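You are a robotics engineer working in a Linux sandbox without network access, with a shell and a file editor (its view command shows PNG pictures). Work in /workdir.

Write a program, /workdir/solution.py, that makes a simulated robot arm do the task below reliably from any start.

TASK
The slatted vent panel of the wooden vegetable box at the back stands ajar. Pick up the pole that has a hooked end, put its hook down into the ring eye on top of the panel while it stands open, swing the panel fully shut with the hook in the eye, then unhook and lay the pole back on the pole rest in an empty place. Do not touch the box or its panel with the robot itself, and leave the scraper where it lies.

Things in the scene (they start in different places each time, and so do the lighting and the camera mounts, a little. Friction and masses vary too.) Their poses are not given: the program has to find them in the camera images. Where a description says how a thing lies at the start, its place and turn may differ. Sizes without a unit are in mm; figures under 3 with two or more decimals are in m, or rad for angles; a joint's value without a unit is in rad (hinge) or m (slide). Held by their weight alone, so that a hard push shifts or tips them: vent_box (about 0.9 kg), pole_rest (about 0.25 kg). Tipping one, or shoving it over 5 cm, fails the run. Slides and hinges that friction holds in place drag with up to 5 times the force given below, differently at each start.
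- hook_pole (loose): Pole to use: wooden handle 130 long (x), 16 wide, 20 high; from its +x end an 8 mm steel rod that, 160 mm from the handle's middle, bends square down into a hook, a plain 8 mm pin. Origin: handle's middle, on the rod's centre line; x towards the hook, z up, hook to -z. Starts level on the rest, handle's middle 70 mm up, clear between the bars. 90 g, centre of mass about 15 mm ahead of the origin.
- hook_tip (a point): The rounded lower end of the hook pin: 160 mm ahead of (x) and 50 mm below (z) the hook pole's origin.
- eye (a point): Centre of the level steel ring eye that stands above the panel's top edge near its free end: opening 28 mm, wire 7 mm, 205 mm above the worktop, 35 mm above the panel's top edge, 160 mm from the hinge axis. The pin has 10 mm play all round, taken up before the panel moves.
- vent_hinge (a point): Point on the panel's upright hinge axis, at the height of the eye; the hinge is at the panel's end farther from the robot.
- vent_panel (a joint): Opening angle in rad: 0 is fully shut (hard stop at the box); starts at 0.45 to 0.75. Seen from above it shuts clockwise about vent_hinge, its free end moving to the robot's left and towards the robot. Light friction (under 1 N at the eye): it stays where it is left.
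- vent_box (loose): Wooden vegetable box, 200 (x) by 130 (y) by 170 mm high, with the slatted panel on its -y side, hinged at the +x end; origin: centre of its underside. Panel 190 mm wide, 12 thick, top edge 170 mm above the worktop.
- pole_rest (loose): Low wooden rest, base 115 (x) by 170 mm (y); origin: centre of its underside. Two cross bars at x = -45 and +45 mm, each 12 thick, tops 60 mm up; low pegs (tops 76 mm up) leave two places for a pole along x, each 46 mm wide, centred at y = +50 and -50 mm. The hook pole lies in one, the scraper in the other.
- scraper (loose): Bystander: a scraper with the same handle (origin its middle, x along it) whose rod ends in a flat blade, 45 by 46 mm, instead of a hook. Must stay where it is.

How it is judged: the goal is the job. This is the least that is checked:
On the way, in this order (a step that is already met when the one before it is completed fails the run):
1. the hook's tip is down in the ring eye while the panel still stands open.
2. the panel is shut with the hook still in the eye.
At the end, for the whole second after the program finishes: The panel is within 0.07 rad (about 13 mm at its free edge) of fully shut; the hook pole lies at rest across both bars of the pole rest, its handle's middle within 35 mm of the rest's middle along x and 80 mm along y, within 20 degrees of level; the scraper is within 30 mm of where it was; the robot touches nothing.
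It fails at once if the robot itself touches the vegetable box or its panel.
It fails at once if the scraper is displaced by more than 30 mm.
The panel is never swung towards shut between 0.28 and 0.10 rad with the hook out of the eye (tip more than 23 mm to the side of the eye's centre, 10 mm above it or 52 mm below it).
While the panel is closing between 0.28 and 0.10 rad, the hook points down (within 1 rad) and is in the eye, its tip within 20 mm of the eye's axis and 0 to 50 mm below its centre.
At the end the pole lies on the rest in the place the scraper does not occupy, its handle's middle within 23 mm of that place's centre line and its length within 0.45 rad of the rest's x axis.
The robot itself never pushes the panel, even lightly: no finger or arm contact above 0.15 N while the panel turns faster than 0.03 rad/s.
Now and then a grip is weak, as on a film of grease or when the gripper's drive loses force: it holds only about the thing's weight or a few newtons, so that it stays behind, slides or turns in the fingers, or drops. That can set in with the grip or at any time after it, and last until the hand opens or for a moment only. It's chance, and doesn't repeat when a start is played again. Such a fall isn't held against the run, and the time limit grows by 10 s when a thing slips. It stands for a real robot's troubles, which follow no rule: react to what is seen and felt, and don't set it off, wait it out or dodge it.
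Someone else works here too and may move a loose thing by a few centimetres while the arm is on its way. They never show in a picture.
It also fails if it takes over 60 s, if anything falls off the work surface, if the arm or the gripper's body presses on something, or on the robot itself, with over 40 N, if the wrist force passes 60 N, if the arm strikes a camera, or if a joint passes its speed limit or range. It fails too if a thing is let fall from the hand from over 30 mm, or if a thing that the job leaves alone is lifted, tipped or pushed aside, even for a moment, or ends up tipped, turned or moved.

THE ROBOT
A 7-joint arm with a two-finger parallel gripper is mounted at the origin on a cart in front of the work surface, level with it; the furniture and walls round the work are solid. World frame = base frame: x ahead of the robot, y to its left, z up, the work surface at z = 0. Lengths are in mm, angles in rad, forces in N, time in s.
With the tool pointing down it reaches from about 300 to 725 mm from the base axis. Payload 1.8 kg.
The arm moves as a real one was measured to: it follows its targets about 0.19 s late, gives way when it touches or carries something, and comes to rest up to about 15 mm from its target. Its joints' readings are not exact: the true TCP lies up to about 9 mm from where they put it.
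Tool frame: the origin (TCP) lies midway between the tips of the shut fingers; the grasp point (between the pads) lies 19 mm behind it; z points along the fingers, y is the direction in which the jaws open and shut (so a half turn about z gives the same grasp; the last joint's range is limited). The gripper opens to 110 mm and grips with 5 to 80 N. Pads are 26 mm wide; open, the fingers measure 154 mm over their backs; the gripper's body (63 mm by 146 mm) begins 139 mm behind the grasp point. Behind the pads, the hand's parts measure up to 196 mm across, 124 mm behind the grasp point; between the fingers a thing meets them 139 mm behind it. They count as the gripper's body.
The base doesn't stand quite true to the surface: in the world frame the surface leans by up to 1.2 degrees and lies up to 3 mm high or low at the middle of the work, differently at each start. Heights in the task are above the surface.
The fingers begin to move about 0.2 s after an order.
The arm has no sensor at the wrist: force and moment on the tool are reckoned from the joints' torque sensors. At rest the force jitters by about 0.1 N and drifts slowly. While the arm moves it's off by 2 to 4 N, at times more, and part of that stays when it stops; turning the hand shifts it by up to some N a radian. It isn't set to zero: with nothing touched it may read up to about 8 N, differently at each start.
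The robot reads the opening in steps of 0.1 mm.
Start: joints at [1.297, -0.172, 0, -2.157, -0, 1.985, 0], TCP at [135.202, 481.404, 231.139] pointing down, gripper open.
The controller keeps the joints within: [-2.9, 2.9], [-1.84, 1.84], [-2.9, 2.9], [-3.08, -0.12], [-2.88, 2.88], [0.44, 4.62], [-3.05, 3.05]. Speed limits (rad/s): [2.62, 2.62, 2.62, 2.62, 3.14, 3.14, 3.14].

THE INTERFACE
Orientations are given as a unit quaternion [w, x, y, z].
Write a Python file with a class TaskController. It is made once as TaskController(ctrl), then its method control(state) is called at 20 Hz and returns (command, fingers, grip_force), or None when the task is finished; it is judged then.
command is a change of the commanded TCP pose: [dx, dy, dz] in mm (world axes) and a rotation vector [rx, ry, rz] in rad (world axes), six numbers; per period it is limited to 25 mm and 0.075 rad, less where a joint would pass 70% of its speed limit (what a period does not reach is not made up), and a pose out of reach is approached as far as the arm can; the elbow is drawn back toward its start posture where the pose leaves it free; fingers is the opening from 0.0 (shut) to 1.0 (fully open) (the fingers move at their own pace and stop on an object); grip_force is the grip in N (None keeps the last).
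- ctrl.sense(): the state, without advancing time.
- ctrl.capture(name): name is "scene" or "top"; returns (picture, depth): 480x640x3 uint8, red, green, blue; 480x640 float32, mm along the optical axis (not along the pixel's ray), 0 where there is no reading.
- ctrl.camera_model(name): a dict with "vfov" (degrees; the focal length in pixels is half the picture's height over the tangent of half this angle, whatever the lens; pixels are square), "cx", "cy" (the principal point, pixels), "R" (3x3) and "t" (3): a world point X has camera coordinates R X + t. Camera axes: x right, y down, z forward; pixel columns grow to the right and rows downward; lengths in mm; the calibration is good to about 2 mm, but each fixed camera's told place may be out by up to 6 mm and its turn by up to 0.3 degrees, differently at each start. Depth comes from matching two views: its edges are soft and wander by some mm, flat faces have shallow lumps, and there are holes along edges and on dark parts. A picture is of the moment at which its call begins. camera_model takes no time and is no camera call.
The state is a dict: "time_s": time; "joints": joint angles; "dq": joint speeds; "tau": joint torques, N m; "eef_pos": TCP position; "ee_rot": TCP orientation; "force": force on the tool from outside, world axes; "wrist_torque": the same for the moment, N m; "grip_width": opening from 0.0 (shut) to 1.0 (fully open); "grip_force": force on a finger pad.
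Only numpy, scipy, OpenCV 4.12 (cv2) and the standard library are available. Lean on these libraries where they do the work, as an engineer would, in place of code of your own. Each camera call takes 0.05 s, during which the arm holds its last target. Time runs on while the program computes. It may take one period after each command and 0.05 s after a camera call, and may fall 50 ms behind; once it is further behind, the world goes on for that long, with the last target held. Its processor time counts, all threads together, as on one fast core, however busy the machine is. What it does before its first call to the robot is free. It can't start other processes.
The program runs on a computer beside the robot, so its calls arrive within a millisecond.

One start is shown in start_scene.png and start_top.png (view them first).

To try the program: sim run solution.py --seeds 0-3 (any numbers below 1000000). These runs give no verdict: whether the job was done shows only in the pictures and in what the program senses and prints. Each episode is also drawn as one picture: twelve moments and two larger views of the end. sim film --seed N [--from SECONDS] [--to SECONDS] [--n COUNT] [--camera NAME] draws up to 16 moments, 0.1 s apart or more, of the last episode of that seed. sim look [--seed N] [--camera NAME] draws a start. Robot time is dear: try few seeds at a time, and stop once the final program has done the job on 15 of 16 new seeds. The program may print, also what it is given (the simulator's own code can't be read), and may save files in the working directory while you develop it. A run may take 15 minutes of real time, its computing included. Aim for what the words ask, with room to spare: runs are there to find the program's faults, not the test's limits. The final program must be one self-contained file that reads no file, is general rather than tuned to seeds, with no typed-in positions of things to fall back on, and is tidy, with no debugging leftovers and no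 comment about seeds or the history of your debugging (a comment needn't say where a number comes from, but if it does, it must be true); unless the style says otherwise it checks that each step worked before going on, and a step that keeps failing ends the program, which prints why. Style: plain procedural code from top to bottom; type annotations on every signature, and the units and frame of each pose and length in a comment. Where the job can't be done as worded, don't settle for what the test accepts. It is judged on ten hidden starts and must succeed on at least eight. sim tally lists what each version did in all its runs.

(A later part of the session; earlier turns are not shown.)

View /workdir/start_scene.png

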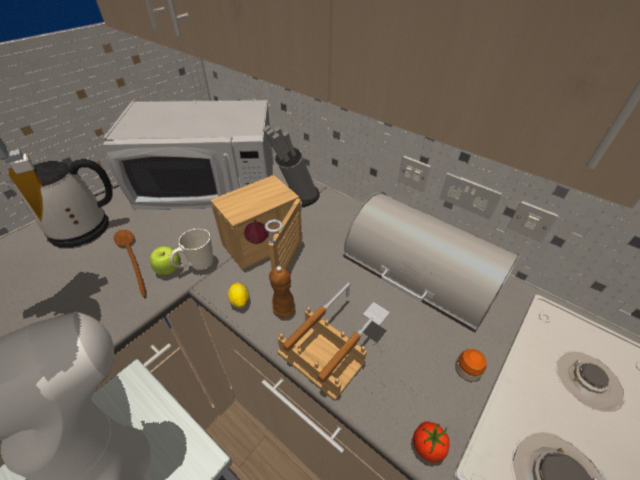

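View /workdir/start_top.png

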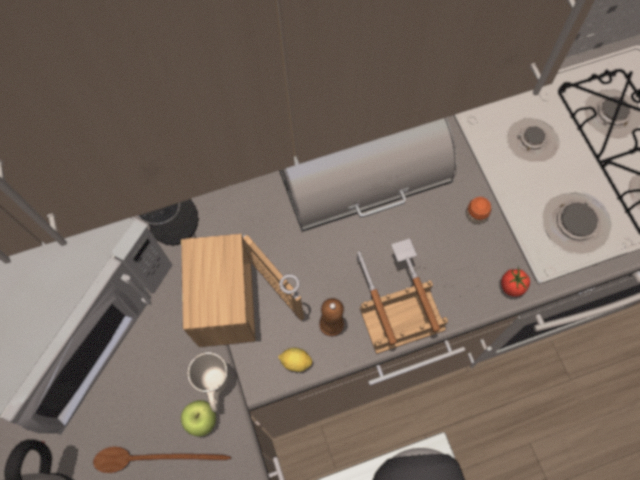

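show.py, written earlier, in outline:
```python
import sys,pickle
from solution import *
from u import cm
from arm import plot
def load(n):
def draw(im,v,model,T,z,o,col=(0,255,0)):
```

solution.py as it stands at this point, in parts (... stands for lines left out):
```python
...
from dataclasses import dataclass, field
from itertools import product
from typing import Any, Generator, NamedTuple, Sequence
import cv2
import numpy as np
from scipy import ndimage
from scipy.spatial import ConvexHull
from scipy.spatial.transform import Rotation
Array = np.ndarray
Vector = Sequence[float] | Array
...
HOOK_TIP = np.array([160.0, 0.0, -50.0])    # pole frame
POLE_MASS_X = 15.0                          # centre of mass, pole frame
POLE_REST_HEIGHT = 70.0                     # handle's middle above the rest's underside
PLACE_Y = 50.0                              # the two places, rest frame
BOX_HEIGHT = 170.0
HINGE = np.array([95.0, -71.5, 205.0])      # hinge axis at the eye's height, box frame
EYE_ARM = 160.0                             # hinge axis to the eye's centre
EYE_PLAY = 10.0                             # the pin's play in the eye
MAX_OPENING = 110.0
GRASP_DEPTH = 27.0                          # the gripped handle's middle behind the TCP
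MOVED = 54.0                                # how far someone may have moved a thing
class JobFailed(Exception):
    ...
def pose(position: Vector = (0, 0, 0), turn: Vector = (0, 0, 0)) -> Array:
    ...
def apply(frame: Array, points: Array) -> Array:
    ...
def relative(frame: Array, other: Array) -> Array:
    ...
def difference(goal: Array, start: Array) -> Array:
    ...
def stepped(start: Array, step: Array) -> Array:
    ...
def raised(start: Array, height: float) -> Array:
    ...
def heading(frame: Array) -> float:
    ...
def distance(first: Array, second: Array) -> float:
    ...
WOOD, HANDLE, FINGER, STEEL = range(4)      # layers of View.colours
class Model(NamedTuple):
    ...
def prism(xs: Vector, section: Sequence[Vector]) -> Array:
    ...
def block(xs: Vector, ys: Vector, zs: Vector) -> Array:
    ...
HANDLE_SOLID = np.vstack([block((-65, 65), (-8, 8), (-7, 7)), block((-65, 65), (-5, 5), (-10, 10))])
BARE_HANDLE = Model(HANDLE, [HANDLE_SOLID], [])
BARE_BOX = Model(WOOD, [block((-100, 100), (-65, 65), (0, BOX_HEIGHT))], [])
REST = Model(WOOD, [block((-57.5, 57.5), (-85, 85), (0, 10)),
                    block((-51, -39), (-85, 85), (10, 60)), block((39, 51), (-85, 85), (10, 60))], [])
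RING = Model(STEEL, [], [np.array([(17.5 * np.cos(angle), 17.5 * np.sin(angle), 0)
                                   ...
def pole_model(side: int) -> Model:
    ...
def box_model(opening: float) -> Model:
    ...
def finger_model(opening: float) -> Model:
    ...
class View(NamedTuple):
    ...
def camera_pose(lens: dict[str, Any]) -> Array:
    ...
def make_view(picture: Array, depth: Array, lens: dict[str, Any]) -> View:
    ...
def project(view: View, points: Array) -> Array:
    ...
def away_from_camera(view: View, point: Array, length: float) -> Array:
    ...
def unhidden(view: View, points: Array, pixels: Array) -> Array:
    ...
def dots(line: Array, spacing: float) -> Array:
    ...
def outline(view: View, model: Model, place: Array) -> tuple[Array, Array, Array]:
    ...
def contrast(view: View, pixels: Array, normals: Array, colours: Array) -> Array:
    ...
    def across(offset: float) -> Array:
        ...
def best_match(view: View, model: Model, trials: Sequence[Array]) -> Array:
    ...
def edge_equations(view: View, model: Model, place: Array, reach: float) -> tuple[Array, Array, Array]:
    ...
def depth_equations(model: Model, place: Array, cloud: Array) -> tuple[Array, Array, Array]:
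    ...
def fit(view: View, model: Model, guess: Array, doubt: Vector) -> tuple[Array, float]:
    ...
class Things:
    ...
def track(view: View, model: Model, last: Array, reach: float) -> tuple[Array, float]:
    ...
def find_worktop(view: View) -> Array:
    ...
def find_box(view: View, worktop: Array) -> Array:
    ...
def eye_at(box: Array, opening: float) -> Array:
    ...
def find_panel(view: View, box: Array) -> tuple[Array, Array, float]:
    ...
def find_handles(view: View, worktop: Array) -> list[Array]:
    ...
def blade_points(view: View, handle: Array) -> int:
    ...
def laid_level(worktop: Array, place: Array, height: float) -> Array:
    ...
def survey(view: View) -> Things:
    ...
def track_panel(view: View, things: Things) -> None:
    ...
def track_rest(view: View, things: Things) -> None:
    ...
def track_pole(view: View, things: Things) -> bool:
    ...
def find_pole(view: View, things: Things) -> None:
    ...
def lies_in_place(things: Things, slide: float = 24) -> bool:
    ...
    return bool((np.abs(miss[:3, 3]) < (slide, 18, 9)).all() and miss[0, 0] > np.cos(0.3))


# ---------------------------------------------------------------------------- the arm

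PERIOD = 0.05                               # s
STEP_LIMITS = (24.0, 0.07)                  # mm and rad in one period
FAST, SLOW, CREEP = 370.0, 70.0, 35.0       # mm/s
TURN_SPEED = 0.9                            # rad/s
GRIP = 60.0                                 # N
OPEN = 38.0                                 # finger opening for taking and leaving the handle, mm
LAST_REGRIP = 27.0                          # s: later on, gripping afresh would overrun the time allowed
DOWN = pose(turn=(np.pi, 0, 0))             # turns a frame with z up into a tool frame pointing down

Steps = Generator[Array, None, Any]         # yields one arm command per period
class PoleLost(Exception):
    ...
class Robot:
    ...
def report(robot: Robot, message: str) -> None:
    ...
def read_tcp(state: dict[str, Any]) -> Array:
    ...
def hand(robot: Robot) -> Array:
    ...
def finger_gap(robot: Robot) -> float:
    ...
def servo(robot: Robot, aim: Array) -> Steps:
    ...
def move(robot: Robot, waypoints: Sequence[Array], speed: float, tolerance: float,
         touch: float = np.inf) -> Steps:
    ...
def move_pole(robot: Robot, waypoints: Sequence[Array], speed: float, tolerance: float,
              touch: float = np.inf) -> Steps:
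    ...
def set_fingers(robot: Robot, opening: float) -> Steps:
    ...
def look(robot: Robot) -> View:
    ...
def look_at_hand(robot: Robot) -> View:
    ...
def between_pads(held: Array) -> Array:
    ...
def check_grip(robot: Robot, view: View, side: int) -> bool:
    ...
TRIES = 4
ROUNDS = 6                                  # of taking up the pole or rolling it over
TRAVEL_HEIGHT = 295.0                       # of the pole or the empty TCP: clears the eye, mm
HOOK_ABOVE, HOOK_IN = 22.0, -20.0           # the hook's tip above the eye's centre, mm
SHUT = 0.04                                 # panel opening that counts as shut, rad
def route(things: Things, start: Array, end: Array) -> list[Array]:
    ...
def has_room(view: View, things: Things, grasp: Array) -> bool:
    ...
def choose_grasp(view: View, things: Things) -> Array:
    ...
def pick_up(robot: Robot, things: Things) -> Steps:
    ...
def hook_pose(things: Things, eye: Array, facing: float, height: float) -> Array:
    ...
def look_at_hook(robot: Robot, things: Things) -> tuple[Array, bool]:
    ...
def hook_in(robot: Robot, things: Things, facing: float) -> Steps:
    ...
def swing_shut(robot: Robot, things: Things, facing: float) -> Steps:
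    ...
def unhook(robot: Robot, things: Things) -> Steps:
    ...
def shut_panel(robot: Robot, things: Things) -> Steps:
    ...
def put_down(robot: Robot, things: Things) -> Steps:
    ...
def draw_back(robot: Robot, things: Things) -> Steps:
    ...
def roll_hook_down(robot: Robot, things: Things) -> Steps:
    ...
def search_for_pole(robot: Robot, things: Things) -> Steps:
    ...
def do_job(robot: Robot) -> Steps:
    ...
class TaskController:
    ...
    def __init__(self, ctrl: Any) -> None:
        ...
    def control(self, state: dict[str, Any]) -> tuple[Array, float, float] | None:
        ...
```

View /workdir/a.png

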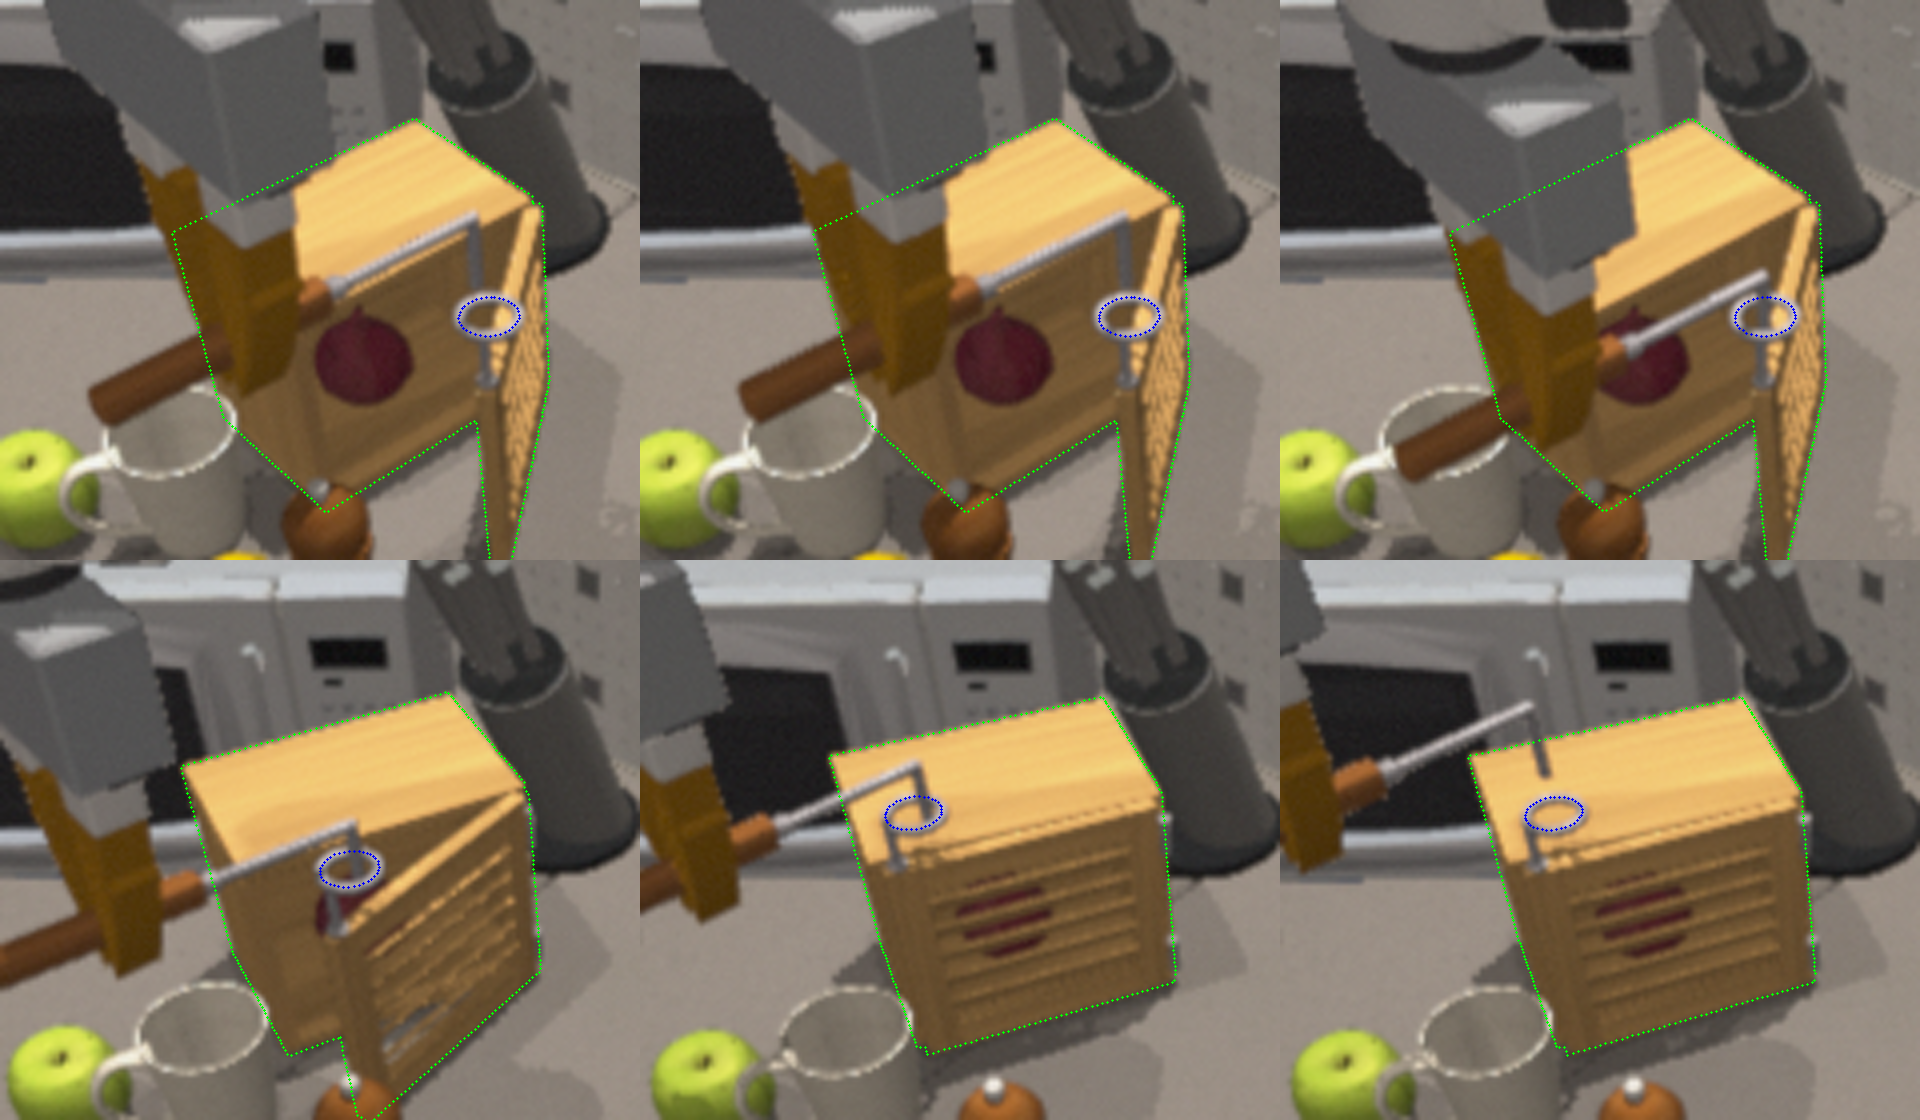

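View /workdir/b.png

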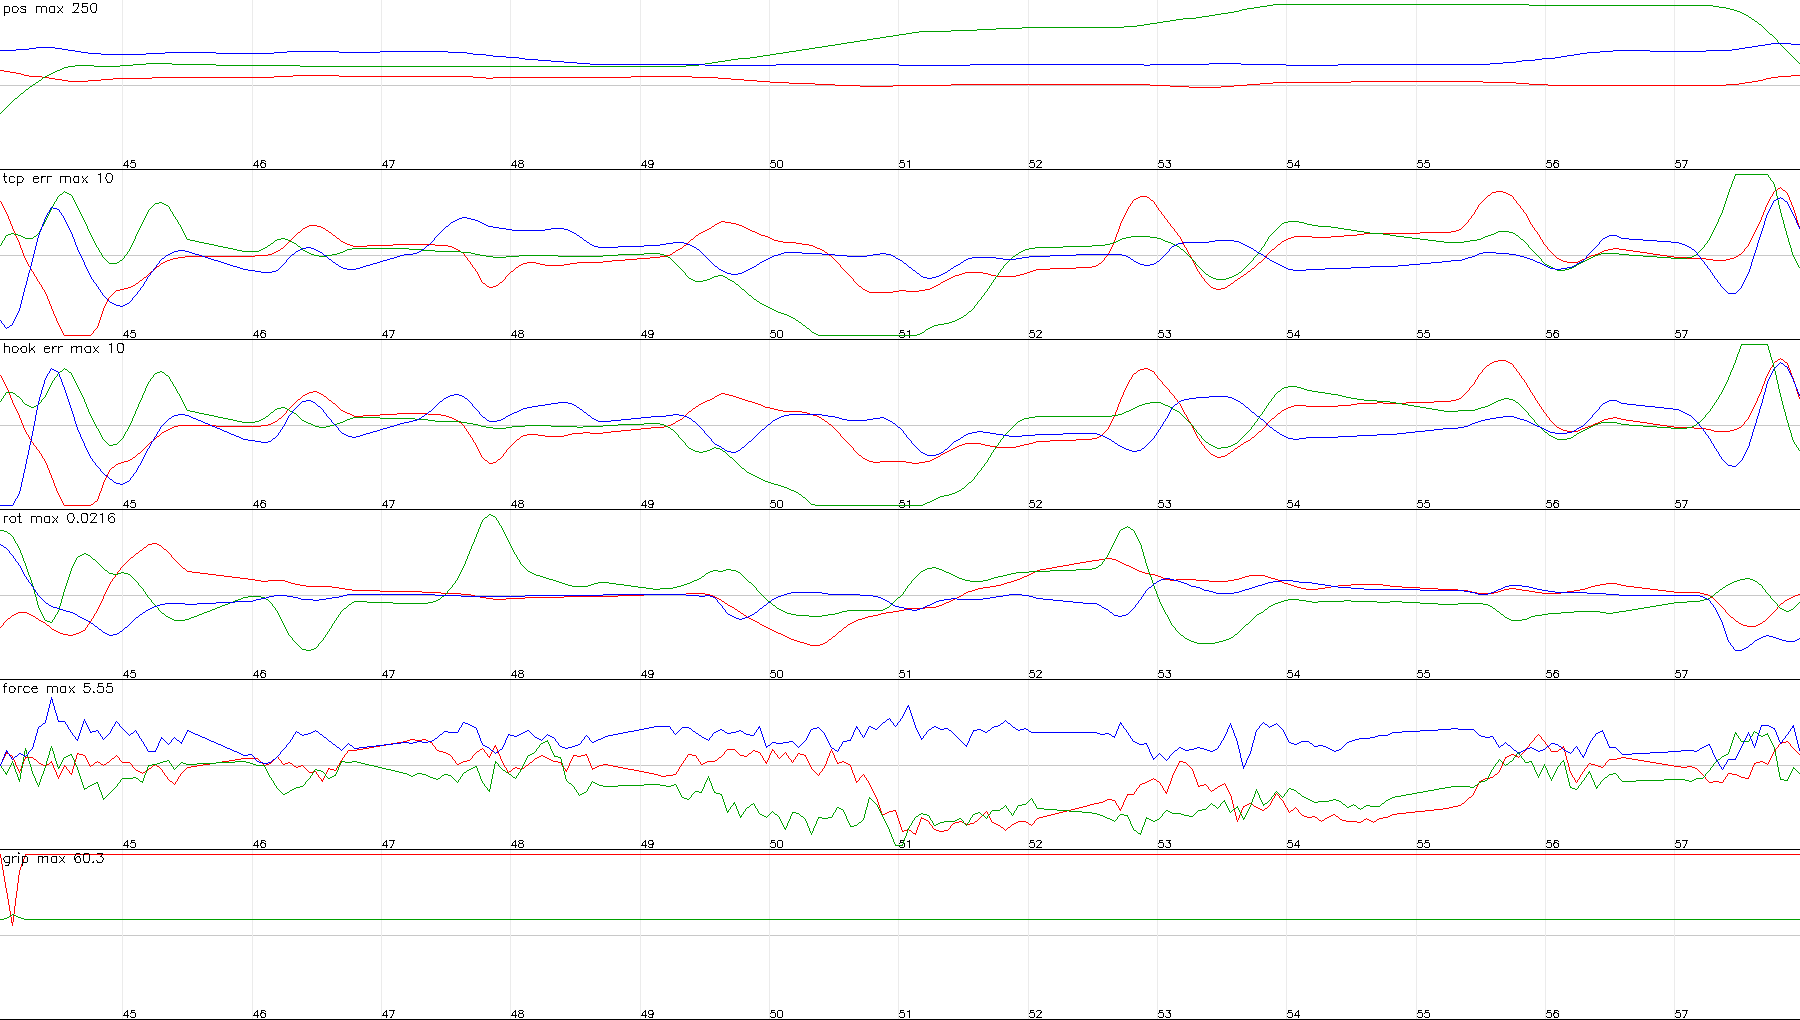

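```bash
cd /workdir && cat > t15.py <<'E'
from show import *
import glob
def p6(T): return np.r_[T[:3,3],np.degrees(Rotation.from_matrix(T[:3,:3]).as_rotvec())]
for fn in sorted(glob.glob('data/r*.pkl')):
    log,S=load(fn[6:-4]);t=survey(S[0][2]);b0=t.box.copy();o0=t.opening;out=[];ts=[]
    for st,pic,v in S:
        if st['time_s']<5 or st['eef_pos'][1]<0 or st['eef_pos'][2]>300 or st['grip_force']<5: continue
        try: track_panel(v,t)
        except JobFailed:
            t.opening=0
            try: track_panel(v,t)
            except JobFailed: continue
        if t.opening>.2 and not out: b0=t.box.copy();t0=st['time_s'];F0=st['force']
        else: out.append((p6(relative(b0,t.box))[[0,1,5]],round(t.opening,2)));ts.append(st['time_s'])
    if out:
        L=[l[0] for l in log if t0<l[0]['time_s']<ts[0]];F=np.array([l['force'] for l in L]);n=len(F)
        print(fn[6:-4],'%.2f'%o0,out[0],out[-1],'F',F[n//3:2*n//3].mean(0)-F0)
E
python t15.py
```

```text
38896 0.65 (array([-0.9, -2. , -0.7]), -0.01) (array([-0.9, -0.8, -1.1]), -0.01) F [ 0.4 -2.6 -1. ]
39460 0.62 (array([ 0.2,  1.9, -1.7]), 0.02) (array([ 0.1,  2.2, -2.6]), 0.03) F [ 0.6 -2.3 -1.1]
39472 0.73 (array([-1.5,  0.3, -0.8]), 0.02) (array([-1.2,  1.1, -0.9]), -0.0) F [ 0.3 -2.2 -1.5]
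39725 0.46 (array([-0.1, -0.4, -0.2]), -0.0) (array([-0.1, -0.7, -0.2]), -0.01) F [ 0.3 -2.6  0. ]
39874 0.50 (array([-0.4,  0.8, -0.9]), 0.0) (array([-0.2,  1. , -0.9]), -0.01) F [ 0.8 -1.6 -0.2]
39876 0.48 (array([-0.5, -1.2, -0.6]), -0.01) (array([-0.7, -1.3, -0.5]), -0.01) F [ 0.2 -0.4 -1.1]
39906 0.68 (array([-0.5, -0.5,  1.6]), -0.01) (array([-0.6, -0.4,  1.7]), -0.01) F [ 1.1 -1.5 -1.3]
40266 0.45 (array([-0.9, -3.4,  1.9]), -0.01) (array([-0.8, -2.2,  1. ]), -0.0) F [ 0.8 -2.1 -1.1]
40385 0.65 (array([-0.1,  0.9, -1.2]), 0.02) (array([-0.1,  4.9, -3.4]), 0.02) F [ 1.1 -0.7 -0.9]
40386 0.46 (array([-1.6,  0.6, -0.1]), 0.01) (array([-1.9,  0.1, -0.3]), 0.0) F [-0.4 -2.6 -0.9]
40438 0.66 (array([-0.4, -0.9, -0.1]), -0.0) (array([-0.4, -0.7, -0.2]), -0.01) F [ 0.9 -1.2 -0.1]
40658 0.66 (array([-0.3,  0.2,  0.3]), 0.02) (array([ 0.4,  2. , -0.9]), 0.02) F [-1.7  5.2  3.7]
40684 0.74 (array([ 0.1,  1.3, -0. ]), 0.01) (array([-0. , -0.1,  0.4]), -0.0) F [ 0.3 -3.  -0.8]
40718 0.50 (array([-0.4,  0.9, -0.8]), 0.0) (array([-0.3,  1. , -1.4]), 0.01) F [nan nan nan]
41081 0.69 (array([-3.1,  0. , -2. ]), -0.01) (array([-2.9,  1.3, -2.1]), -0.0) F [-0.6 -2.3 -0.5]
41144 0.58 (array([-0.4,  0.4, -0.8]), 0.0) (array([-0.3,  0.8, -0.8]), -0.01) F [ 1.2 -1.6 -1.3]
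41199 0.58 (array([-0.7, -0.2, -0.8]), 0.02) (array([-0.5,  0.7, -1.3]), 0.01) F [ 0.5 -1.6 -0.7]
41226 0.65 (array([-1.2,  1.7, -2.4]), 0.02) (array([-1.4,  6.8, -5. ]), -0.01) F [-0.9 -3.  -0.4]
41239 0.70 (array([ 0.6,  5.5, -5.4]), 0.02) (array([ 0.2,  5.7, -5.3]), 0.02) F [ 1.7  0.2 -0.6]
/workdir/t15.py:17: RuntimeWarning: Mean of empty slice.
  print(fn[6:-4],'%.2f'%o0,out[0],out[-1],'F',F[n//3:2*n//3].mean(0)-F0)
numpy/_core/_methods.py:144: RuntimeWarning: invalid value encountered in scalar divide
  ret = ret.dtype.type(ret / rcount)
```

```bash
cd /workdir && cat > t16.py <<'E'
import numpy as np
from scipy.optimize import linprog
C=np.array([(x,y,0) for x in(-100,100) for y in(-65,65)],float);H=np.array([95,-71.5,0]);up=np.array([0,0,1.])
def cap(op,phi,Fz,mu,mb=.8,mp=.1):
    out=np.array([-np.cos(op),-np.sin(op),0]);t=np.array([-np.sin(op),np.cos(op),0]);E=H+160*out+205*up
    w=lambda p,f:np.r_[f,np.cross(p,f)]
    cols=[w(c,up+mu*np.array([np.cos(a),np.sin(a),0])) for c in C for a in np.linspace(0,2*np.pi,24,endpoint=False)]
    cols.append(w(E,t+np.tan(phi)*out))
    b=-(w(85*up,-9.81*mb*up)+w(H+95*out+85*up,-9.81*mp*up)+w(E,-Fz*up))
    r=linprog([0]*(len(cols)-1)+[-1],A_eq=np.array(cols).T,b_eq=b);return -r.fun if r.success else 0
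for mu in(.25,.4,.7):
  for Fz in(0,2,4):
    print('mu',mu,'Fz',Fz)
    for op in(.7,.45,.2,0): print('  ',op,*['%5.2f'%cap(op,np.radians(p),Fz,mu) for p in(-60,-45,-30,-15,0,15,30,45,60)])
E
python t16.py
```

```text
mu 0.25 Fz 0
   0.7  1.05  1.50  1.58  1.56  1.49  1.29  1.08  0.88  0.66
   0.45  1.05  1.55  1.67  1.64  1.57  1.46  1.22  0.96  0.70
   0.2  1.06  1.55  1.76  1.73  1.65  1.53  1.38  1.09  0.77
   0  1.07  1.56  1.82  1.80  1.71  1.59  1.44  1.21  0.85
mu 0.25 Fz 2
   0.7  1.31  1.87  2.05  2.06  1.97  1.76  1.47  1.19  0.81
   0.45  1.31  1.90  2.14  2.17  2.11  1.94  1.64  1.30  0.94
   0.2  1.32  1.90  2.25  2.26  2.22  2.10  1.82  1.44  1.01
   0  1.33  1.91  2.28  2.34  2.27  2.15  1.94  1.57  1.10
mu 0.25 Fz 4
   0.7  1.56  2.24  2.47  2.51  2.42  2.19  1.85  1.39  0.08
   0.45  1.56  2.25  2.60  2.65  2.60  2.41  2.05  1.62  1.13
   0.2  1.57  2.25  2.70  2.77  2.73  2.59  2.25  1.79  1.26
   0  1.58  2.27  2.72  2.86  2.80  2.67  2.39  1.93  1.34
mu 0.4 Fz 0
   0.7  1.61  2.27  2.32  2.36  2.31  1.99  1.69  1.37  1.00
   0.45  1.64  2.45  2.44  2.41  2.38  2.26  1.87  1.50  1.07
   0.2  1.67  2.48  2.62  2.51  2.41  2.32  2.13  1.66  1.18
   0  1.69  2.49  2.78  2.63  2.47  2.33  2.19  1.85  1.30
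mu 0.4 Fz 2
   0.7  2.09  2.97  3.27  3.39  3.15  2.72  2.31  1.77  1.18
   0.45  2.09  3.04  3.37  3.44  3.42  3.04  2.51  2.00  1.41
   0.2  2.10  3.04  3.49  3.51  3.44  3.29  2.82  2.19  1.53
   0  2.11  3.06  3.59  3.59  3.45  3.26  3.01  2.40  1.66
mu 0.4 Fz 4
   0.7  2.50  3.56  4.01  4.14  3.94  3.43  2.82  1.91  0.08
   0.45  2.50  3.60  4.13  4.31  4.25  3.81  3.16  2.48  1.64
   0.2  2.51  3.61  4.26  4.39  4.37  4.12  3.50  2.72  1.87
   0  2.52  3.63  4.31  4.45  4.36  4.17  3.79  2.94  2.02
mu 0.7 Fz 0
   0.7  1.83  2.44  3.02  3.66  3.62  3.06  2.54  2.05  1.49
   0.45  2.02  2.50  2.90  3.28  3.71  3.51  2.80  2.16  1.55
   0.2  2.44  2.74  2.95  3.13  3.30  3.49  3.26  2.41  1.65
   0  2.31  3.14  3.14  3.14  3.14  3.14  3.14  2.75  1.80
mu 0.7 Fz 2
   0.7  3.07  4.10  4.92  5.39  4.99  4.22  3.49  2.64  1.55
   0.45  3.23  4.01  4.65  5.13  5.39  4.69  3.72  2.87  2.05
   0.2  3.44  4.13  4.45  4.72  4.97  5.14  4.16  3.05  2.08
   0  3.22  4.47  4.47  4.47  4.47  4.47  4.47  3.37  2.21
mu 0.7 Fz 4
   0.7  4.19  5.74  6.48  7.06  6.34  5.36  4.24  2.54  0.08
   0.45  4.25  5.51  6.29  6.73  6.99  5.86  4.62  3.56  2.15
   0.2  4.27  5.53  5.95  6.31  6.59  6.55  5.04  3.69  2.52
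   0  4.12  5.81  5.81  5.81  5.81  5.81  5.73  3.99  2.61
```

```bash
cd /workdir && cat arm.py | head -70; python -c "
import numpy as np;print(np.load('data/armp.npy'))"; cat > t17.py <<'E'
from show import *
import glob
np.set_printoptions(precision=2)
for n in ['41239','41226','39906','40684','39876','41081']:
    log,S=load(n)
    L=[l for l in log if l[0]['grip_force']>15 and l[0]['eef_pos'][1]>0 and l[0]['eef_pos'][2]<225]
    print(n)
    for l in L[::5][:26]:
        st=l[0];T=read_tcp(st);print('  %.2f'%st['time_s'],st['eef_pos'].round(),st['force'],T[:3,:3].T@st['wrist_torque'],difference(l[3],T)[:3].round(1))
    if n=='41226':break
E
python t17.py
```

```text
import numpy as np
from scipy.spatial.transform import Rotation as Ro
DH=[(0,333,0),(0,0,-np.pi/2),(0,316,np.pi/2),(82.5,0,np.pi/2),(-82.5,384,-np.pi/2),(0,0,np.pi/2),(88,0,np.pi/2)]
def frames(q):
    T=np.eye(4);F=[]
    for (a,d,al),th in zip(DH,q):
        ca,sa,c,s=np.cos(al),np.sin(al),np.cos(th),np.sin(th)
        T=T@np.array([[c,-s,0,a],[s*ca,c*ca,-sa,-d*sa],[s*sa,c*sa,ca,d*ca],[0,0,0,1]]);F.append(T)
    return F
def jac(q,p):
    F=frames(q);return np.array([np.r_[np.cross(f[:3,2],p-f[:3,3]),f[:3,2]] for f in F]).T
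def tcp(st):
    T=np.eye(4);T[:3,:3]=Ro.from_quat(st['ee_rot'],scalar_first=True).as_matrix();T[:3,3]=st['eef_pos'];return T
def diff(A,B): return np.r_[A[:3,3]-B[:3,3],Ro.from_matrix(A[:3,:3]@B[:3,:3].T).as_rotvec()]
def step(T,d):
    N=T.copy();N[:3,3]+=d[:3];N[:3,:3]=Ro.from_rotvec(d[3:]).as_matrix()@T[:3,:3];return N
def plot(series,name,w=1800,h=170):
    import cv2
    rows=[]
    for title,t,ys in series:
        im=np.full((h,w,3),255,np.uint8);m=max(np.abs(y).max() for y in ys)+1e-9
        cv2.line(im,(0,h//2),(w,h//2),(200,200,200))
        for s in range(int(t[0])+1,int(t[-1])+1):
            x=int((s-t[0])/(t[-1]-t[0])*w);cv2.line(im,(x,0),(x,h),(235,235,235));cv2.putText(im,str(s),(x,h-3),0,.35,(0,0,0))
        for y,c in zip(ys,[(0,0,255),(0,160,0),(255,0,0),(0,0,0)]):
            cv2.polylines(im,[np.c_[(t-t[0])/(t[-1]-t[0])*w,h/2-y/m*(h/2-4)].astype(np.int32)],False,c)
        cv2.putText(im,f'{title} max {m:.3g}',(2,12),0,.45,(0,0,0));cv2.line(im,(0,h-1),(w,h-1),(0,0,0));rows.append(im)
    cv2.imwrite(name,np.vstack(rows))
[[ 5.01186674e-02  5.37461321e-02  5.04998580e-02  1.41857575e-01
   0.00000000e+00  5.05151462e-02  6.16089640e-02]
 [ 1.57841928e-01  2.12941831e-01  1.59647354e-01  1.83154414e-01
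   1.95259136e-01  1.56184619e-01  1.47602251e-01]
 [ 8.71279522e-03  2.63064347e-02  1.25797867e-02  8.81340311e-03
   2.06251293e-02  1.19277427e-02  8.11054324e-03]
 [ 4.65804860e-03  1.21717682e-02  4.27851861e-04  1.13685131e-02
   1.97930997e-02  1.96088143e-02  2.06209981e-02]
 [-1.27848266e-03  1.31853153e-02  1.53128269e-04  7.77132795e-03
  -3.49786715e-03  1.40116210e-03 -2.24193478e-04]]
41239
  48.28 [424.  57. 225.] [-2.33 -1.23  0.28] [-0.24  0.13  0.62] [  2.3  -1.6 -10.1]
  48.53 [424.  56. 217.] [-2.19 -5.03 -0.38] [-0.34  0.05  1.24] [ 2.7 -1.2 -4.5]
  49.12 [425.  57. 213.] [-3.45 -4.28  0.83] [-0.49  0.18  1.34] [ 1.7 -0.2 -1.4]
  49.38 [425.  59. 213.] [-2.1  -5.28  0.78] [-0.54  0.25  1.18] [-5.5 13.7 -2.3]
  49.62 [421.  73. 210.] [-2.22 -4.95  0.66] [-0.92  0.45  1.29] [-11.2  15.3   3.2]
  49.88 [413.  86. 210.] [-1.83 -5.58  0.27] [-0.92  0.24  1.13] [-9.6 19.9  4.2]
  50.12 [407. 100. 212.] [-1.93 -7.35 -0.24] [-0.93  0.01  1.42] [-6.1 23.6  1.7]
  50.38 [403. 115. 212.] [-3.55 -6.52  0.76] [-1.11  0.1   1.6 ] [-3.2 28.3  1.7]
  50.62 [398. 131. 212.] [-2.82 -7.15 -0.1 ] [-0.93 -0.08  1.59] [ 5.  30.9  2.1]
  50.88 [396. 147. 212.] [-6.27 -6.39  1.07] [-1.27 -0.41  1.76] [12.3 31.7  1.5]
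  51.12 [398. 162. 210.] [-7.54 -6.51  0.86] [-1.31 -1.09  1.8 ] [13.5 18.4  5.5]
  51.38 [400. 166. 210.] [-7.29 -6.79  0.76] [-1.29 -1.02  1.77] [13.6 17.1  7.3]
  51.62 [401. 170. 212.] [-6.49 -6.21  0.64] [-1.32 -0.91  1.54] [14.  17.7  5.2]
  51.88 [400. 175. 212.] [-6.89 -6.36  0.85] [-1.25 -0.95  1.64] [16.5 11.5  5.9]
  52.47 [401. 176. 212.] [-5.58 -6.21  0.42] [-1.21 -0.85  1.43] [14.9  9.1  5.2]
  52.72 [401. 179. 213.] [-5.92 -6.32  1.12] [-1.36 -0.79  1.48] [ 2.1 12.9  5.5]
  52.97 [399. 189. 212.] [-3.71 -6.83 -1.39] [-0.87 -0.59  1.53] [-0.1 17.1  7.6]
  53.22 [395. 204. 215.] [-2.62 -6.38 -0.8 ] [-0.8  -0.3   1.38] [ 8.6 20.9  3.1]
  53.47 [393. 217. 215.] [-4.31 -5.89 -0.65] [-0.86 -0.61  1.39] [19.8 25.5  1.5]
  53.72 [401. 235. 214.] [-5.44 -5.76 -0.9 ] [-0.59 -1.04  1.55] [17.4 17.4  1.7]
  53.97 [408. 248. 212.] [-5.24 -5.17  0.63] [-0.64 -0.7   1.47] [8.9 1.7 5.5]
  54.22 [409. 250. 212.] [-6.3  -5.52 -0.52] [-0.52 -1.04  1.59] [ 6.1 -1.9  7.4]
  54.47 [409. 249. 212.] [-6.69 -5.82 -0.23] [-0.55 -1.09  1.65] [ 4.1 -3.7  8.4]
  54.72 [409. 249. 212.] [-6.49 -5.75  0.25] [-0.61 -0.96  1.63] [ 1.8 -5.2  9.3]
  55.34 [410. 248. 213.] [-5.6  -4.38  0.64] [-0.62 -0.55  1.39] [-5.6 -5.3  8.3]
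  55.59 [409. 248. 215.] [-3.64 -3.26  0.14] [-0.41 -0.05  1.14] [-11.8  -8.   14.2]
41226
  15.37 [402.  60. 225.] [2.4  9.08 2.06] [ 0.01 -0.39  1.4 ] [  4.3  -1.2 -10.7]
  15.62 [404.  60. 216.] [1.3  7.84 1.33] [ 0.01 -0.23  1.17] [ 3.8 -1.2 -8.9]
  15.87 [405.  60. 208.] [2.81 9.29 1.51] [ 0.02 -0.31  1.42] [ 2.9 -1.4 -0.7]
  16.47 [405.  60. 208.] [2.29 8.37 1.51] [ 0.01 -0.25  1.31] [-1.2  5.  -0.9]
  16.72 [404.  66. 206.] [3.43 7.25 1.19] [-0.04 -0.17  1.21] [-7.9 18.   0.9]
  16.97 [399.  80. 205.] [3.67 4.82 1.16] [-0.49 -0.16  1.25] [-7.6 21.6  4. ]
  17.22 [393.  94. 207.] [1.7  7.07 0.85] [-0.47 -0.21  1.51] [-4.1 26.   2. ]
  17.47 [390. 110. 208.] [2.58 6.7  1.33] [-0.46 -0.18  1.48] [-1.1 28.6  1.1]
  17.72 [387. 127. 207.] [2.09 5.42 0.82] [-0.49 -0.16  1.29] [ 6.1 30.   0.9]
  17.97 [388. 143. 207.] [-0.13  6.14  2.3 ] [-0.53 -0.66  1.34] [11.2 31.2  1.8]
  18.22 [392. 160. 207.] [0.04 6.23 1.33] [-0.42 -0.54  1.29] [ 8.  19.2  2.9]
  18.47 [395. 168. 206.] [0.29 6.46 0.6 ] [-0.4  -0.41  1.32] [ 4.3 12.7  4.9]
  18.72 [395. 170. 206.] [1.41 5.66 0.12] [-0.49 -0.3   1.29] [ 4.9 14.7  4.9]
  18.97 [395. 174. 208.] [1.49 6.59 0.45] [-0.46 -0.35  1.38] [ 6.2 10.8  3.4]
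  19.62 [395. 177. 208.] [1.87 6.15 0.52] [-0.53 -0.28  1.4 ] [ 3.5 15.7  4. ]
  19.87 [393. 185. 208.] [1.11 6.34 1.79] [-0.44 -0.44  1.32] [5.2 5.1 3.4]
  20.12 [393. 187. 208.] [2.16 6.65 1.22] [-0.3  -0.43  1.28] [5.2 0.8 3.1]
  20.37 [394. 186. 208.] [1.57 7.19 1.35] [-0.18 -0.48  1.27] [3.8 0.2 2.6]
  21.03 [395. 185. 209.] [1.83 6.88 0.95] [-0.14 -0.4   1.18] [ 1.2 -1.1  2. ]
  21.28 [395. 184. 209.] [2.65 8.28 1.34] [ 0.03 -0.33  1.24] [-3.4 -5.3 10.4]
  21.53 [397. 183. 215.] [2.82 8.06 1.24] [-0.   -0.26  1.27] [-10.7  -6.   18.1]
```

```bash
cd /workdir && sed -i 's/FAST, SLOW, CREEP = 370.0,/FAST, SLOW, CREEP = 300.0,/' solution.py && cat > exp.py <<'E'

_servo=servo;_n=[0];SNAP=[False];PRESS=[None]
def servo(robot,aim):
    _n[0]+=1
    if SNAP[0] and _n[0]%5==0: robot.ctrl.capture('scene')
    if PRESS[0] is not None:
        PRESS[1]+=np.clip(.45*(robot.state['force'][2]-PRESS[0]),-1.2,1.2)
        z=read_tcp(robot.state)[2,3];aim=aim.copy();aim[2,3]=z;robot.due[2,3]=z
        for a in robot.aims: a[2,3]=z
        robot.trim[2]=PRESS[1]
    yield from _servo(robot,aim)
CONF=[(4,0,70),(4,2.5,70),(4,0,30),(7,0,70),(0,0,70),(4,0,130)]
def swing_shut(robot,things,facing):
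    for bias,press,speed in CONF:
        b0=things.box.copy();o0=things.opening;h=HOOK_IN
        if press:
            h=-41;yield from move_pole(robot,[hook_pose(things,things.eye,facing,h)],CREEP,3)
            PRESS[:]=[robot.state['force'][2]+press-.8,robot.trim[2]]
        arc=[eye_at(things.box,o)@pose((bias,np.sqrt(100-bias**2),0)) for o in np.linspace(things.opening,.25,10)]
        SNAP[0]=True;t0=robot.state['time_s']
        yield from move_pole(robot,[hook_pose(things,e,facing,h) for e in arc],speed,4)
        SNAP[0]=False;PRESS[0]=None;things.opening=.3;tip,_=look_at_hook(robot,things);d=relative(b0,things.box)
        print('%.1f-%.1f'%(t0,robot.state['time_s']),(bias,press,speed),'open %.2f->%.2f'%(o0,things.opening),'box',d[:2,3].round(1),round(heading(d),2),'tip',tip.round(1))
        if robot.state['time_s']>52: break
        b0=things.box.copy()
        arc=[eye_at(things.box,o)@pose((0,-10,0)) for o in np.linspace(things.opening,.7,10)]
        yield from move_pole(robot,[hook_pose(things,e,facing,HOOK_IN) for e in arc],SLOW,5)
        things.opening=.6;tip,_=look_at_hook(robot,things);d=relative(b0,things.box)
        print('      reopen %.2f'%things.opening,d[:2,3].round(1),round(heading(d),2))
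    raise JobFailed('end')
E
cat solution.py hook.py exp.py > dev.py; sim run dev.py --seeds 42
```

```text
seed 42: stopped at 36.13 s: the program stopped with an error, or used up its computing time (36.13 s, 4.22 s of it while the program computed)
  peaks (forces smoothed over 0.04 s; joint_speed as a share of its limit): {'wrist_N': 6.31, 'joint_speed': 0.24}
  printed:
    Traceback (most recent call last):
      File "/workdir/dev.py", line 937, in control
        if r is None or 57<st['time_s']<57.2: _pk.dump((s.log,s.cc.shots),open(f'/workdir/data/r{s.name}.pkl','wb'))
                                              ~~~~~~~~^^^^^^^^^^^^^^^^^^^^^^^^^^^^^^^^^^^^^^^^^^^^^^^^^^^^^^^^^^^^^^
    OSError: [Errno 27] File too large
    log 41239
    15.6 s: hooked in, panel at 0.69 rad
    15.6-18.5 (4, 0, 70) open 0.69->0.64 box [ 1.7 42.8] -0.19 tip [  6.6   7.7 -22. ]
          reopen 0.61 [-0.2 -2.4] 0.06
    25.1 s: weak grip: 60 N, slipped 2 mm, turned 0.16 rad
    22.5-25.1 (4, 2.5, 70) open 0.61->0.27 box [-0.8 -0.6] -0.02 tip [  7.8   8.3 -40.9]
          reopen 0.63 [9.7 0.4] -0.01
    28.1-32.8 (4, 0, 30) open 0.63->0.01 box [-19.1 -25.6] 0.26 tip [  4.1   7.4 -21.8]
    36.1 s: stopped: cannot make out the vegetable box and its ring eye
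seed 42 drawn, picture: /workdir/pics/film_69_42.png
1 run
```

```bash
cd /workdir && sim film --seed 42 --from 15.5 --to 36 --n 16; ls -la data/r41239.pkl; ulimit -f
```

```text
picture: /workdir/pics/part_3_42.png
-rw-r--r-- 1 agent agent 67108864 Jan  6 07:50 data/r41239.pkl
unlimited
```

View /workdir/pics/part_3_42.png

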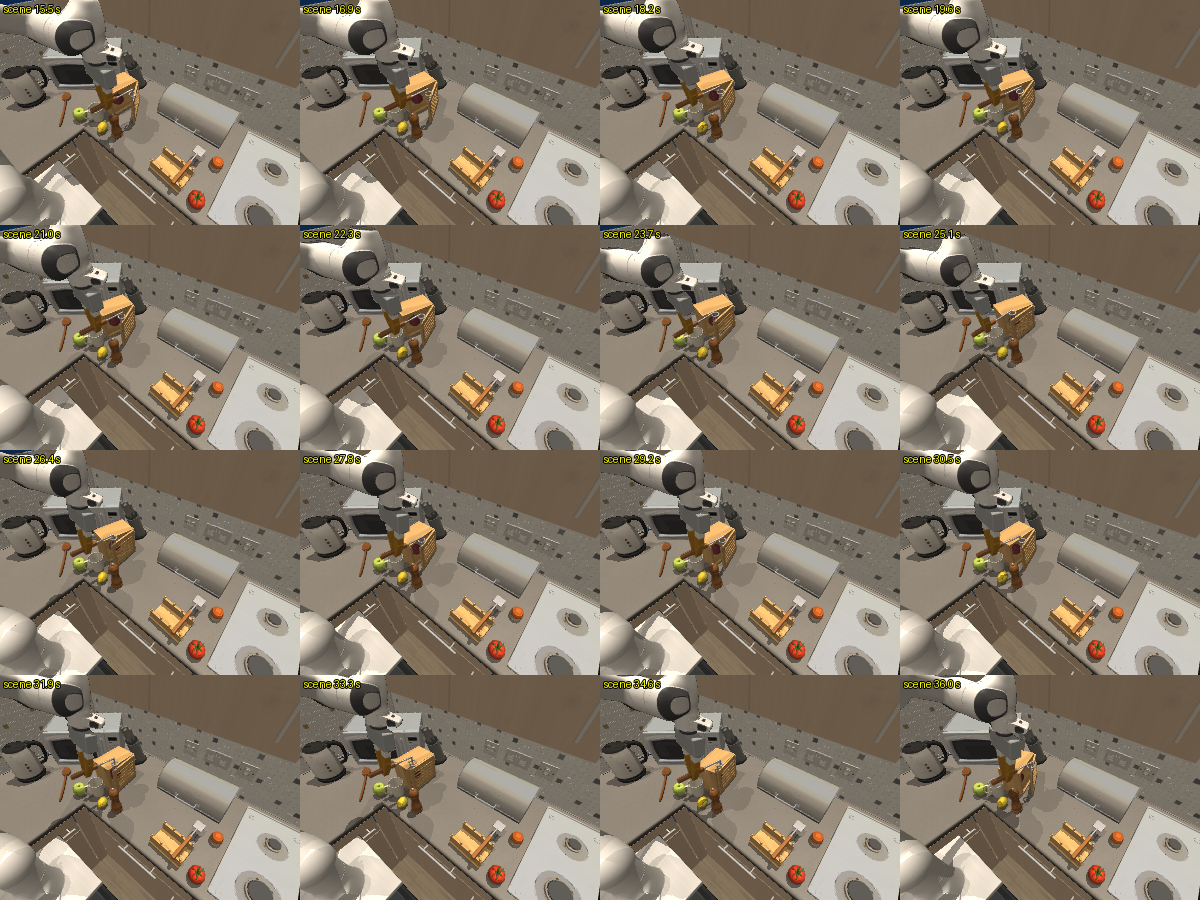

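```bash
cd /workdir && sim film --seed 42 --from 15.5 --to 19 --n 6 --camera top;  sim film --seed 42 --from 22.3 --to 33 --n 12 --camera top; cat > t18.py <<'E'
import pickle,io
class U(pickle._Unpickler): pass
u=U(open('data/r41239.pkl','rb'))
try: u.load()
except Exception as e: print(repr(e))
memo=u.memo
log=[v for v in memo.values() if isinstance(v,list) and len(v)>300][0]
shots=[v for v in memo.values() if isinstance(v,tuple) and len(v)==5 and isinstance(v[1],str) and v[1]=='scene']
print(len(log),len(shots),[round(s[0]['time_s'],1) for s in shots])
pickle.dump((log,shots[:-1]),open('data/rexp1.pkl','wb'))
E
python t18.py; rm data/r41239.pkl
```

```text
picture: /workdir/pics/part_4_42.png
picture: /workdir/pics/part_5_42.png
EOFError()
595 43 [0.0, 0.5, 4.9, 7.6, 9.4, 12.7, 13.6, 15.6, 16.2, 16.5, 16.8, 17.1, 17.4, 17.7, 18.0, 18.3, 18.5, 20.4, 22.7, 23.0, 23.3, 23.6, 23.9, 24.2, 24.5, 24.8, 25.1, 28.1, 28.7, 29.0, 29.3, 29.6, 29.9, 30.2, 30.5, 30.8, 31.1, 31.4, 31.7, 32.0, 32.3, 32.6, 32.8]
```

```bash
cd /workdir && cat > t19.py <<'E'
from show import *
import solution
def p6(T): return np.r_[T[:3,3],np.degrees(Rotation.from_matrix(T[:3,:3]).as_rotvec())]
log,S=load(sys.argv[1]);t=survey(S[0][2]);b0=t.box.copy();ims=[];T=read_tcp(S[0][0]);r=Robot(None,S[0][0],[T]*3,T,T);solution.report=lambda *a:0
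for st,pic,v in S:
    if st['time_s']<2: continue
    r.state=st;solution.look=lambda robot:v;look_at_hand(r)
    if st['eef_pos'][1]<0: continue
    if r.held is None: r.held=pose((-15,0,-25),(np.pi,0,0))
    check_grip(r,v,0)
    try: track_panel(v,t)
    except JobFailed: print('lost')
    B,q=fit(v,box_model(t.opening),t.box,(5,5,5,.05,.05,.05))
    tip=apply(relative(t.eye,hand(r)@r.held),HOOK_TIP)
    print('%.1f'%st['time_s'],p6(relative(b0,B)),'%.2f q%.2f'%(t.opening,q),'tip',tip,'F',st['force'],'pitch %.2f'%r.held[2,0])
    o=project(v,b0[:3,3]+(0,0,110)).astype(int)-[95,75];sl=np.s_[o[1]:o[1]+150,o[0]:o[0]+150];z=2
    im=cv2.resize(pic[sl][...,::-1],None,fx=z,fy=z,interpolation=2);draw(im,v,box_model(t.opening),B,z,o);cv2.putText(im,'%.1f'%st['time_s'],(2,14),0,.5,(0,255,255));ims.append(im)
while len(ims)%6: ims.append(0*ims[0])
cv2.imwrite('a.png',np.vstack([np.hstack(ims[i:i+6]) for i in range(0,len(ims),6)]))
E
python t19.py exp1
```

```text
12.7 [-2.3 -2.3  1.9 -0.5  0.9  0.7] 0.69 q0.99 tip [-3.   4.6 24.1] F [-2.8 -3.5  0.5] pitch 0.00
13.6 [-3.1 -3.   2.7 -0.6  1.2  0.7] 0.69 q0.99 tip [-2.8  0.2 24. ] F [-1.9 -4.8 -0.1] pitch -0.00
15.6 [-1.4 -0.3  0.6  0.1  1.   1.4] 0.68 q0.99 tip [  1.7  -0.3 -21.1] F [-4.  -4.1  0.8] pitch 0.01
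16.2 [-1.1  0.1  0.2 -0.   1.   1.2] 0.68 q1.00 tip [  2.    0.1 -20.3] F [-4.5 -4.7  0.6] pitch 0.01
16.5 [-1.1 -0.3  0.6 -0.   0.7  0.9] 0.69 q1.00 tip [  6.2   6.2 -21.3] F [-2.8 -5.6 -1.3] pitch 0.01
16.8 [-2.   4.9  0.4 -0.4  1.  -1.6] 0.68 q0.99 tip [  4.7   6.8 -23. ] F [-2.4 -7.   0.2] pitch 0.01
17.1 [-2.1 17.3  0.4 -0.2  0.9 -4.1] 0.66 q0.98 tip [  5.5   6.3 -21.5] F [-3.8 -5.4 -1.4] pitch 0.01
17.4 [-0.6 29.4  0.  -0.3  0.7 -7.3] 0.68 q0.99 tip [  6.3   7.1 -21.3] F [-2.5 -6.9 -0.6] pitch 0.01
17.7 [ 0.  39.9  0.1 -0.2  0.6 -8.9] 0.66 q1.00 tip [  6.9   7.5 -22.5] F [-5.6 -5.6 -0.3] pitch 0.02
18.0 [ 0.9 41.6  0.3 -0.2  0.6 -9.5] 0.66 q0.96 tip [  7.4   7.7 -22.6] F [-3.8 -5.7 -0.1] pitch 0.02
18.3 [ 0.9 42.2 -0.1 -0.3  0.4 -9.9] 0.66 q0.98 tip [  7.3   7.4 -22. ] F [-3.4 -6.3 -0.8] pitch 0.02
18.5 [  1.5  42.5  -0.2  -0.3   0.4 -10.3] 0.65 q0.99 tip [  6.4   7.7 -22. ] F [-4.3 -5.9 -0.7] pitch 0.02
20.4 [ 0.4 40.4  0.2 -0.4  0.7 -7.5] 0.63 q0.99 tip [  0.3 -12.2 -17.8] F [-2.8 -2.2  0.5] pitch 0.01
22.7 [-0.4 38.4  0.9  0.3  0.5 -5.1] 0.59 q0.97 tip [ -1.2   1.1 -34.9] F [-2.4 -4.9  2.6] pitch -0.02
23.0 [-0.8 39.6  0.4  0.4  0.8 -5.1] 0.59 q0.97 tip [ -0.6   8.9 -40.2] F [-2.7 -6.6  1.4] pitch -0.02
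23.3 [ 0.2 40.8 -0.  -0.4  0.7 -6.5] 0.56 q0.97 tip [  2.5   9.8 -43. ] F [-6.1 -8.   4.7] pitch -0.05
23.6 [ 1.  41.  -0.1  0.1  0.2 -6.7] 0.43 q0.93 tip [  5.7   7.2 -40.3] F [-6.3 -7.7  6.4] pitch -0.11
23.9 [ 0.6 40.7  0.1  0.   0.2 -7.4] 0.33 q0.92 tip [  8.2   7.9 -40.4] F [-5.4 -5.3  5.6] pitch -0.13
24.2 [ 1.  40.5 -0.2 -0.2  0.1 -7.4] 0.30 q0.91 tip [  8.8   8.1 -39.7] F [-7.  -4.8  5.7] pitch -0.16
24.5 [ 0.6 39.9  0.3 -0.2  0.1 -7.3] 0.29 q0.91 tip [  9.2   8.3 -40. ] F [-7.5 -6.2  4.6] pitch -0.16
24.8 [ 0.8 40.5  0.1  0.4 -0.  -7.5] 0.26 q0.91 tip [  8.2   7.2 -39.4] F [-7.2 -6.2  3.5] pitch -0.16
25.1 [ 1.  41.  -0.   0.6 -0.  -7.5] 0.27 q0.90 tip [  7.8   7.5 -39.6] F [-7.1 -6.3  3.6] pitch -0.16
28.1 [-12.5  10.7   2.2   0.5   1.3  10. ] 0.31 q0.99 tip [ -2.3 -13.1 -21.1] F [-3.5 -0.4 -0.5] pitch -0.14
28.7 [-13.2  12.3   2.5  -0.    2.1   8.3] 0.36 q0.95 tip [ -1.9 -10.5 -22.2] F [-3.1 -0.9 -0.6] pitch -0.13
29.0 [-12.3  11.1   0.7  -0.4   1.1   9.9] 0.32 q0.99 tip [ -3.6 -12.5 -20. ] F [-3.6 -2.4 -0.3] pitch -0.13
29.3 [-12.   10.2   0.9  -0.2   0.7  10.3] 0.31 q0.99 tip [ -5.9  -7.1 -21. ] F [-3.9 -4.2  0.5] pitch -0.13
29.6 [-12.   10.4   0.7  -0.3   0.7  10.1] 0.32 q1.00 tip [ -3.2  -1.3 -20.8] F [-2.4 -4.9 -0.4] pitch -0.13
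29.9 [-11.8  10.2   0.9  -0.3   0.7  10. ] 0.32 q0.99 tip [ -2.7   1.7 -19.9] F [-4.1 -4.  -0.3] pitch -0.14
30.2 [-11.7  10.8   0.4  -0.3   0.7  10.1] 0.32 q1.00 tip [ -3.9  10.7 -22.1] F [-2.6 -5.5  0.5] pitch -0.13
30.5 [-12.2  11.4   0.6  -0.4   0.7   9.2] 0.32 q0.98 tip [ -1.8  11.2 -22.7] F [-3.4 -5.3 -0.3] pitch -0.12
30.8 [-13.3  16.1   0.4  -0.4   0.8   7.6] 0.30 q0.98 tip [  2.8   8.5 -21.9] F [-3.  -5.8  0. ] pitch -0.13
31.1 [-12.5  16.5  -0.1  -0.4   0.5   7.3] 0.26 q0.97 tip [  1.7   8.  -21.7] F [-3.8 -5.8  0.7] pitch -0.13
31.4 [-12.5  17.9   0.2  -0.2   0.4   5.8] 0.22 q0.99 tip [  2.9   6.7 -20.9] F [-4.2 -6.5 -0.8] pitch -0.14
31.7 [-12.6  16.3   0.4  -0.3   0.3   6.4] 0.15 q1.00 tip [  3.3   7.6 -21.3] F [-3.8 -6.  -1.1] pitch -0.13
32.0 [-12.5  16.1   0.4  -0.1   0.1   7. ] 0.09 q0.93 tip [  4.3   7.9 -22.1] F [-5.2 -5.2  0.1] pitch -0.13
32.3 [-12.4  15.8   0.3  -0.2   0.1   7.2] 0.04 q0.92 tip [  3.9   7.1 -21.4] F [-4.4 -5.8  0.5] pitch -0.13
32.6 [-12.9  15.3   0.3  -0.1   0.2   7.5] 0.01 q0.93 tip [  4.4   7.6 -21.9] F [-3.8 -6.7 -1.2] pitch -0.13
```

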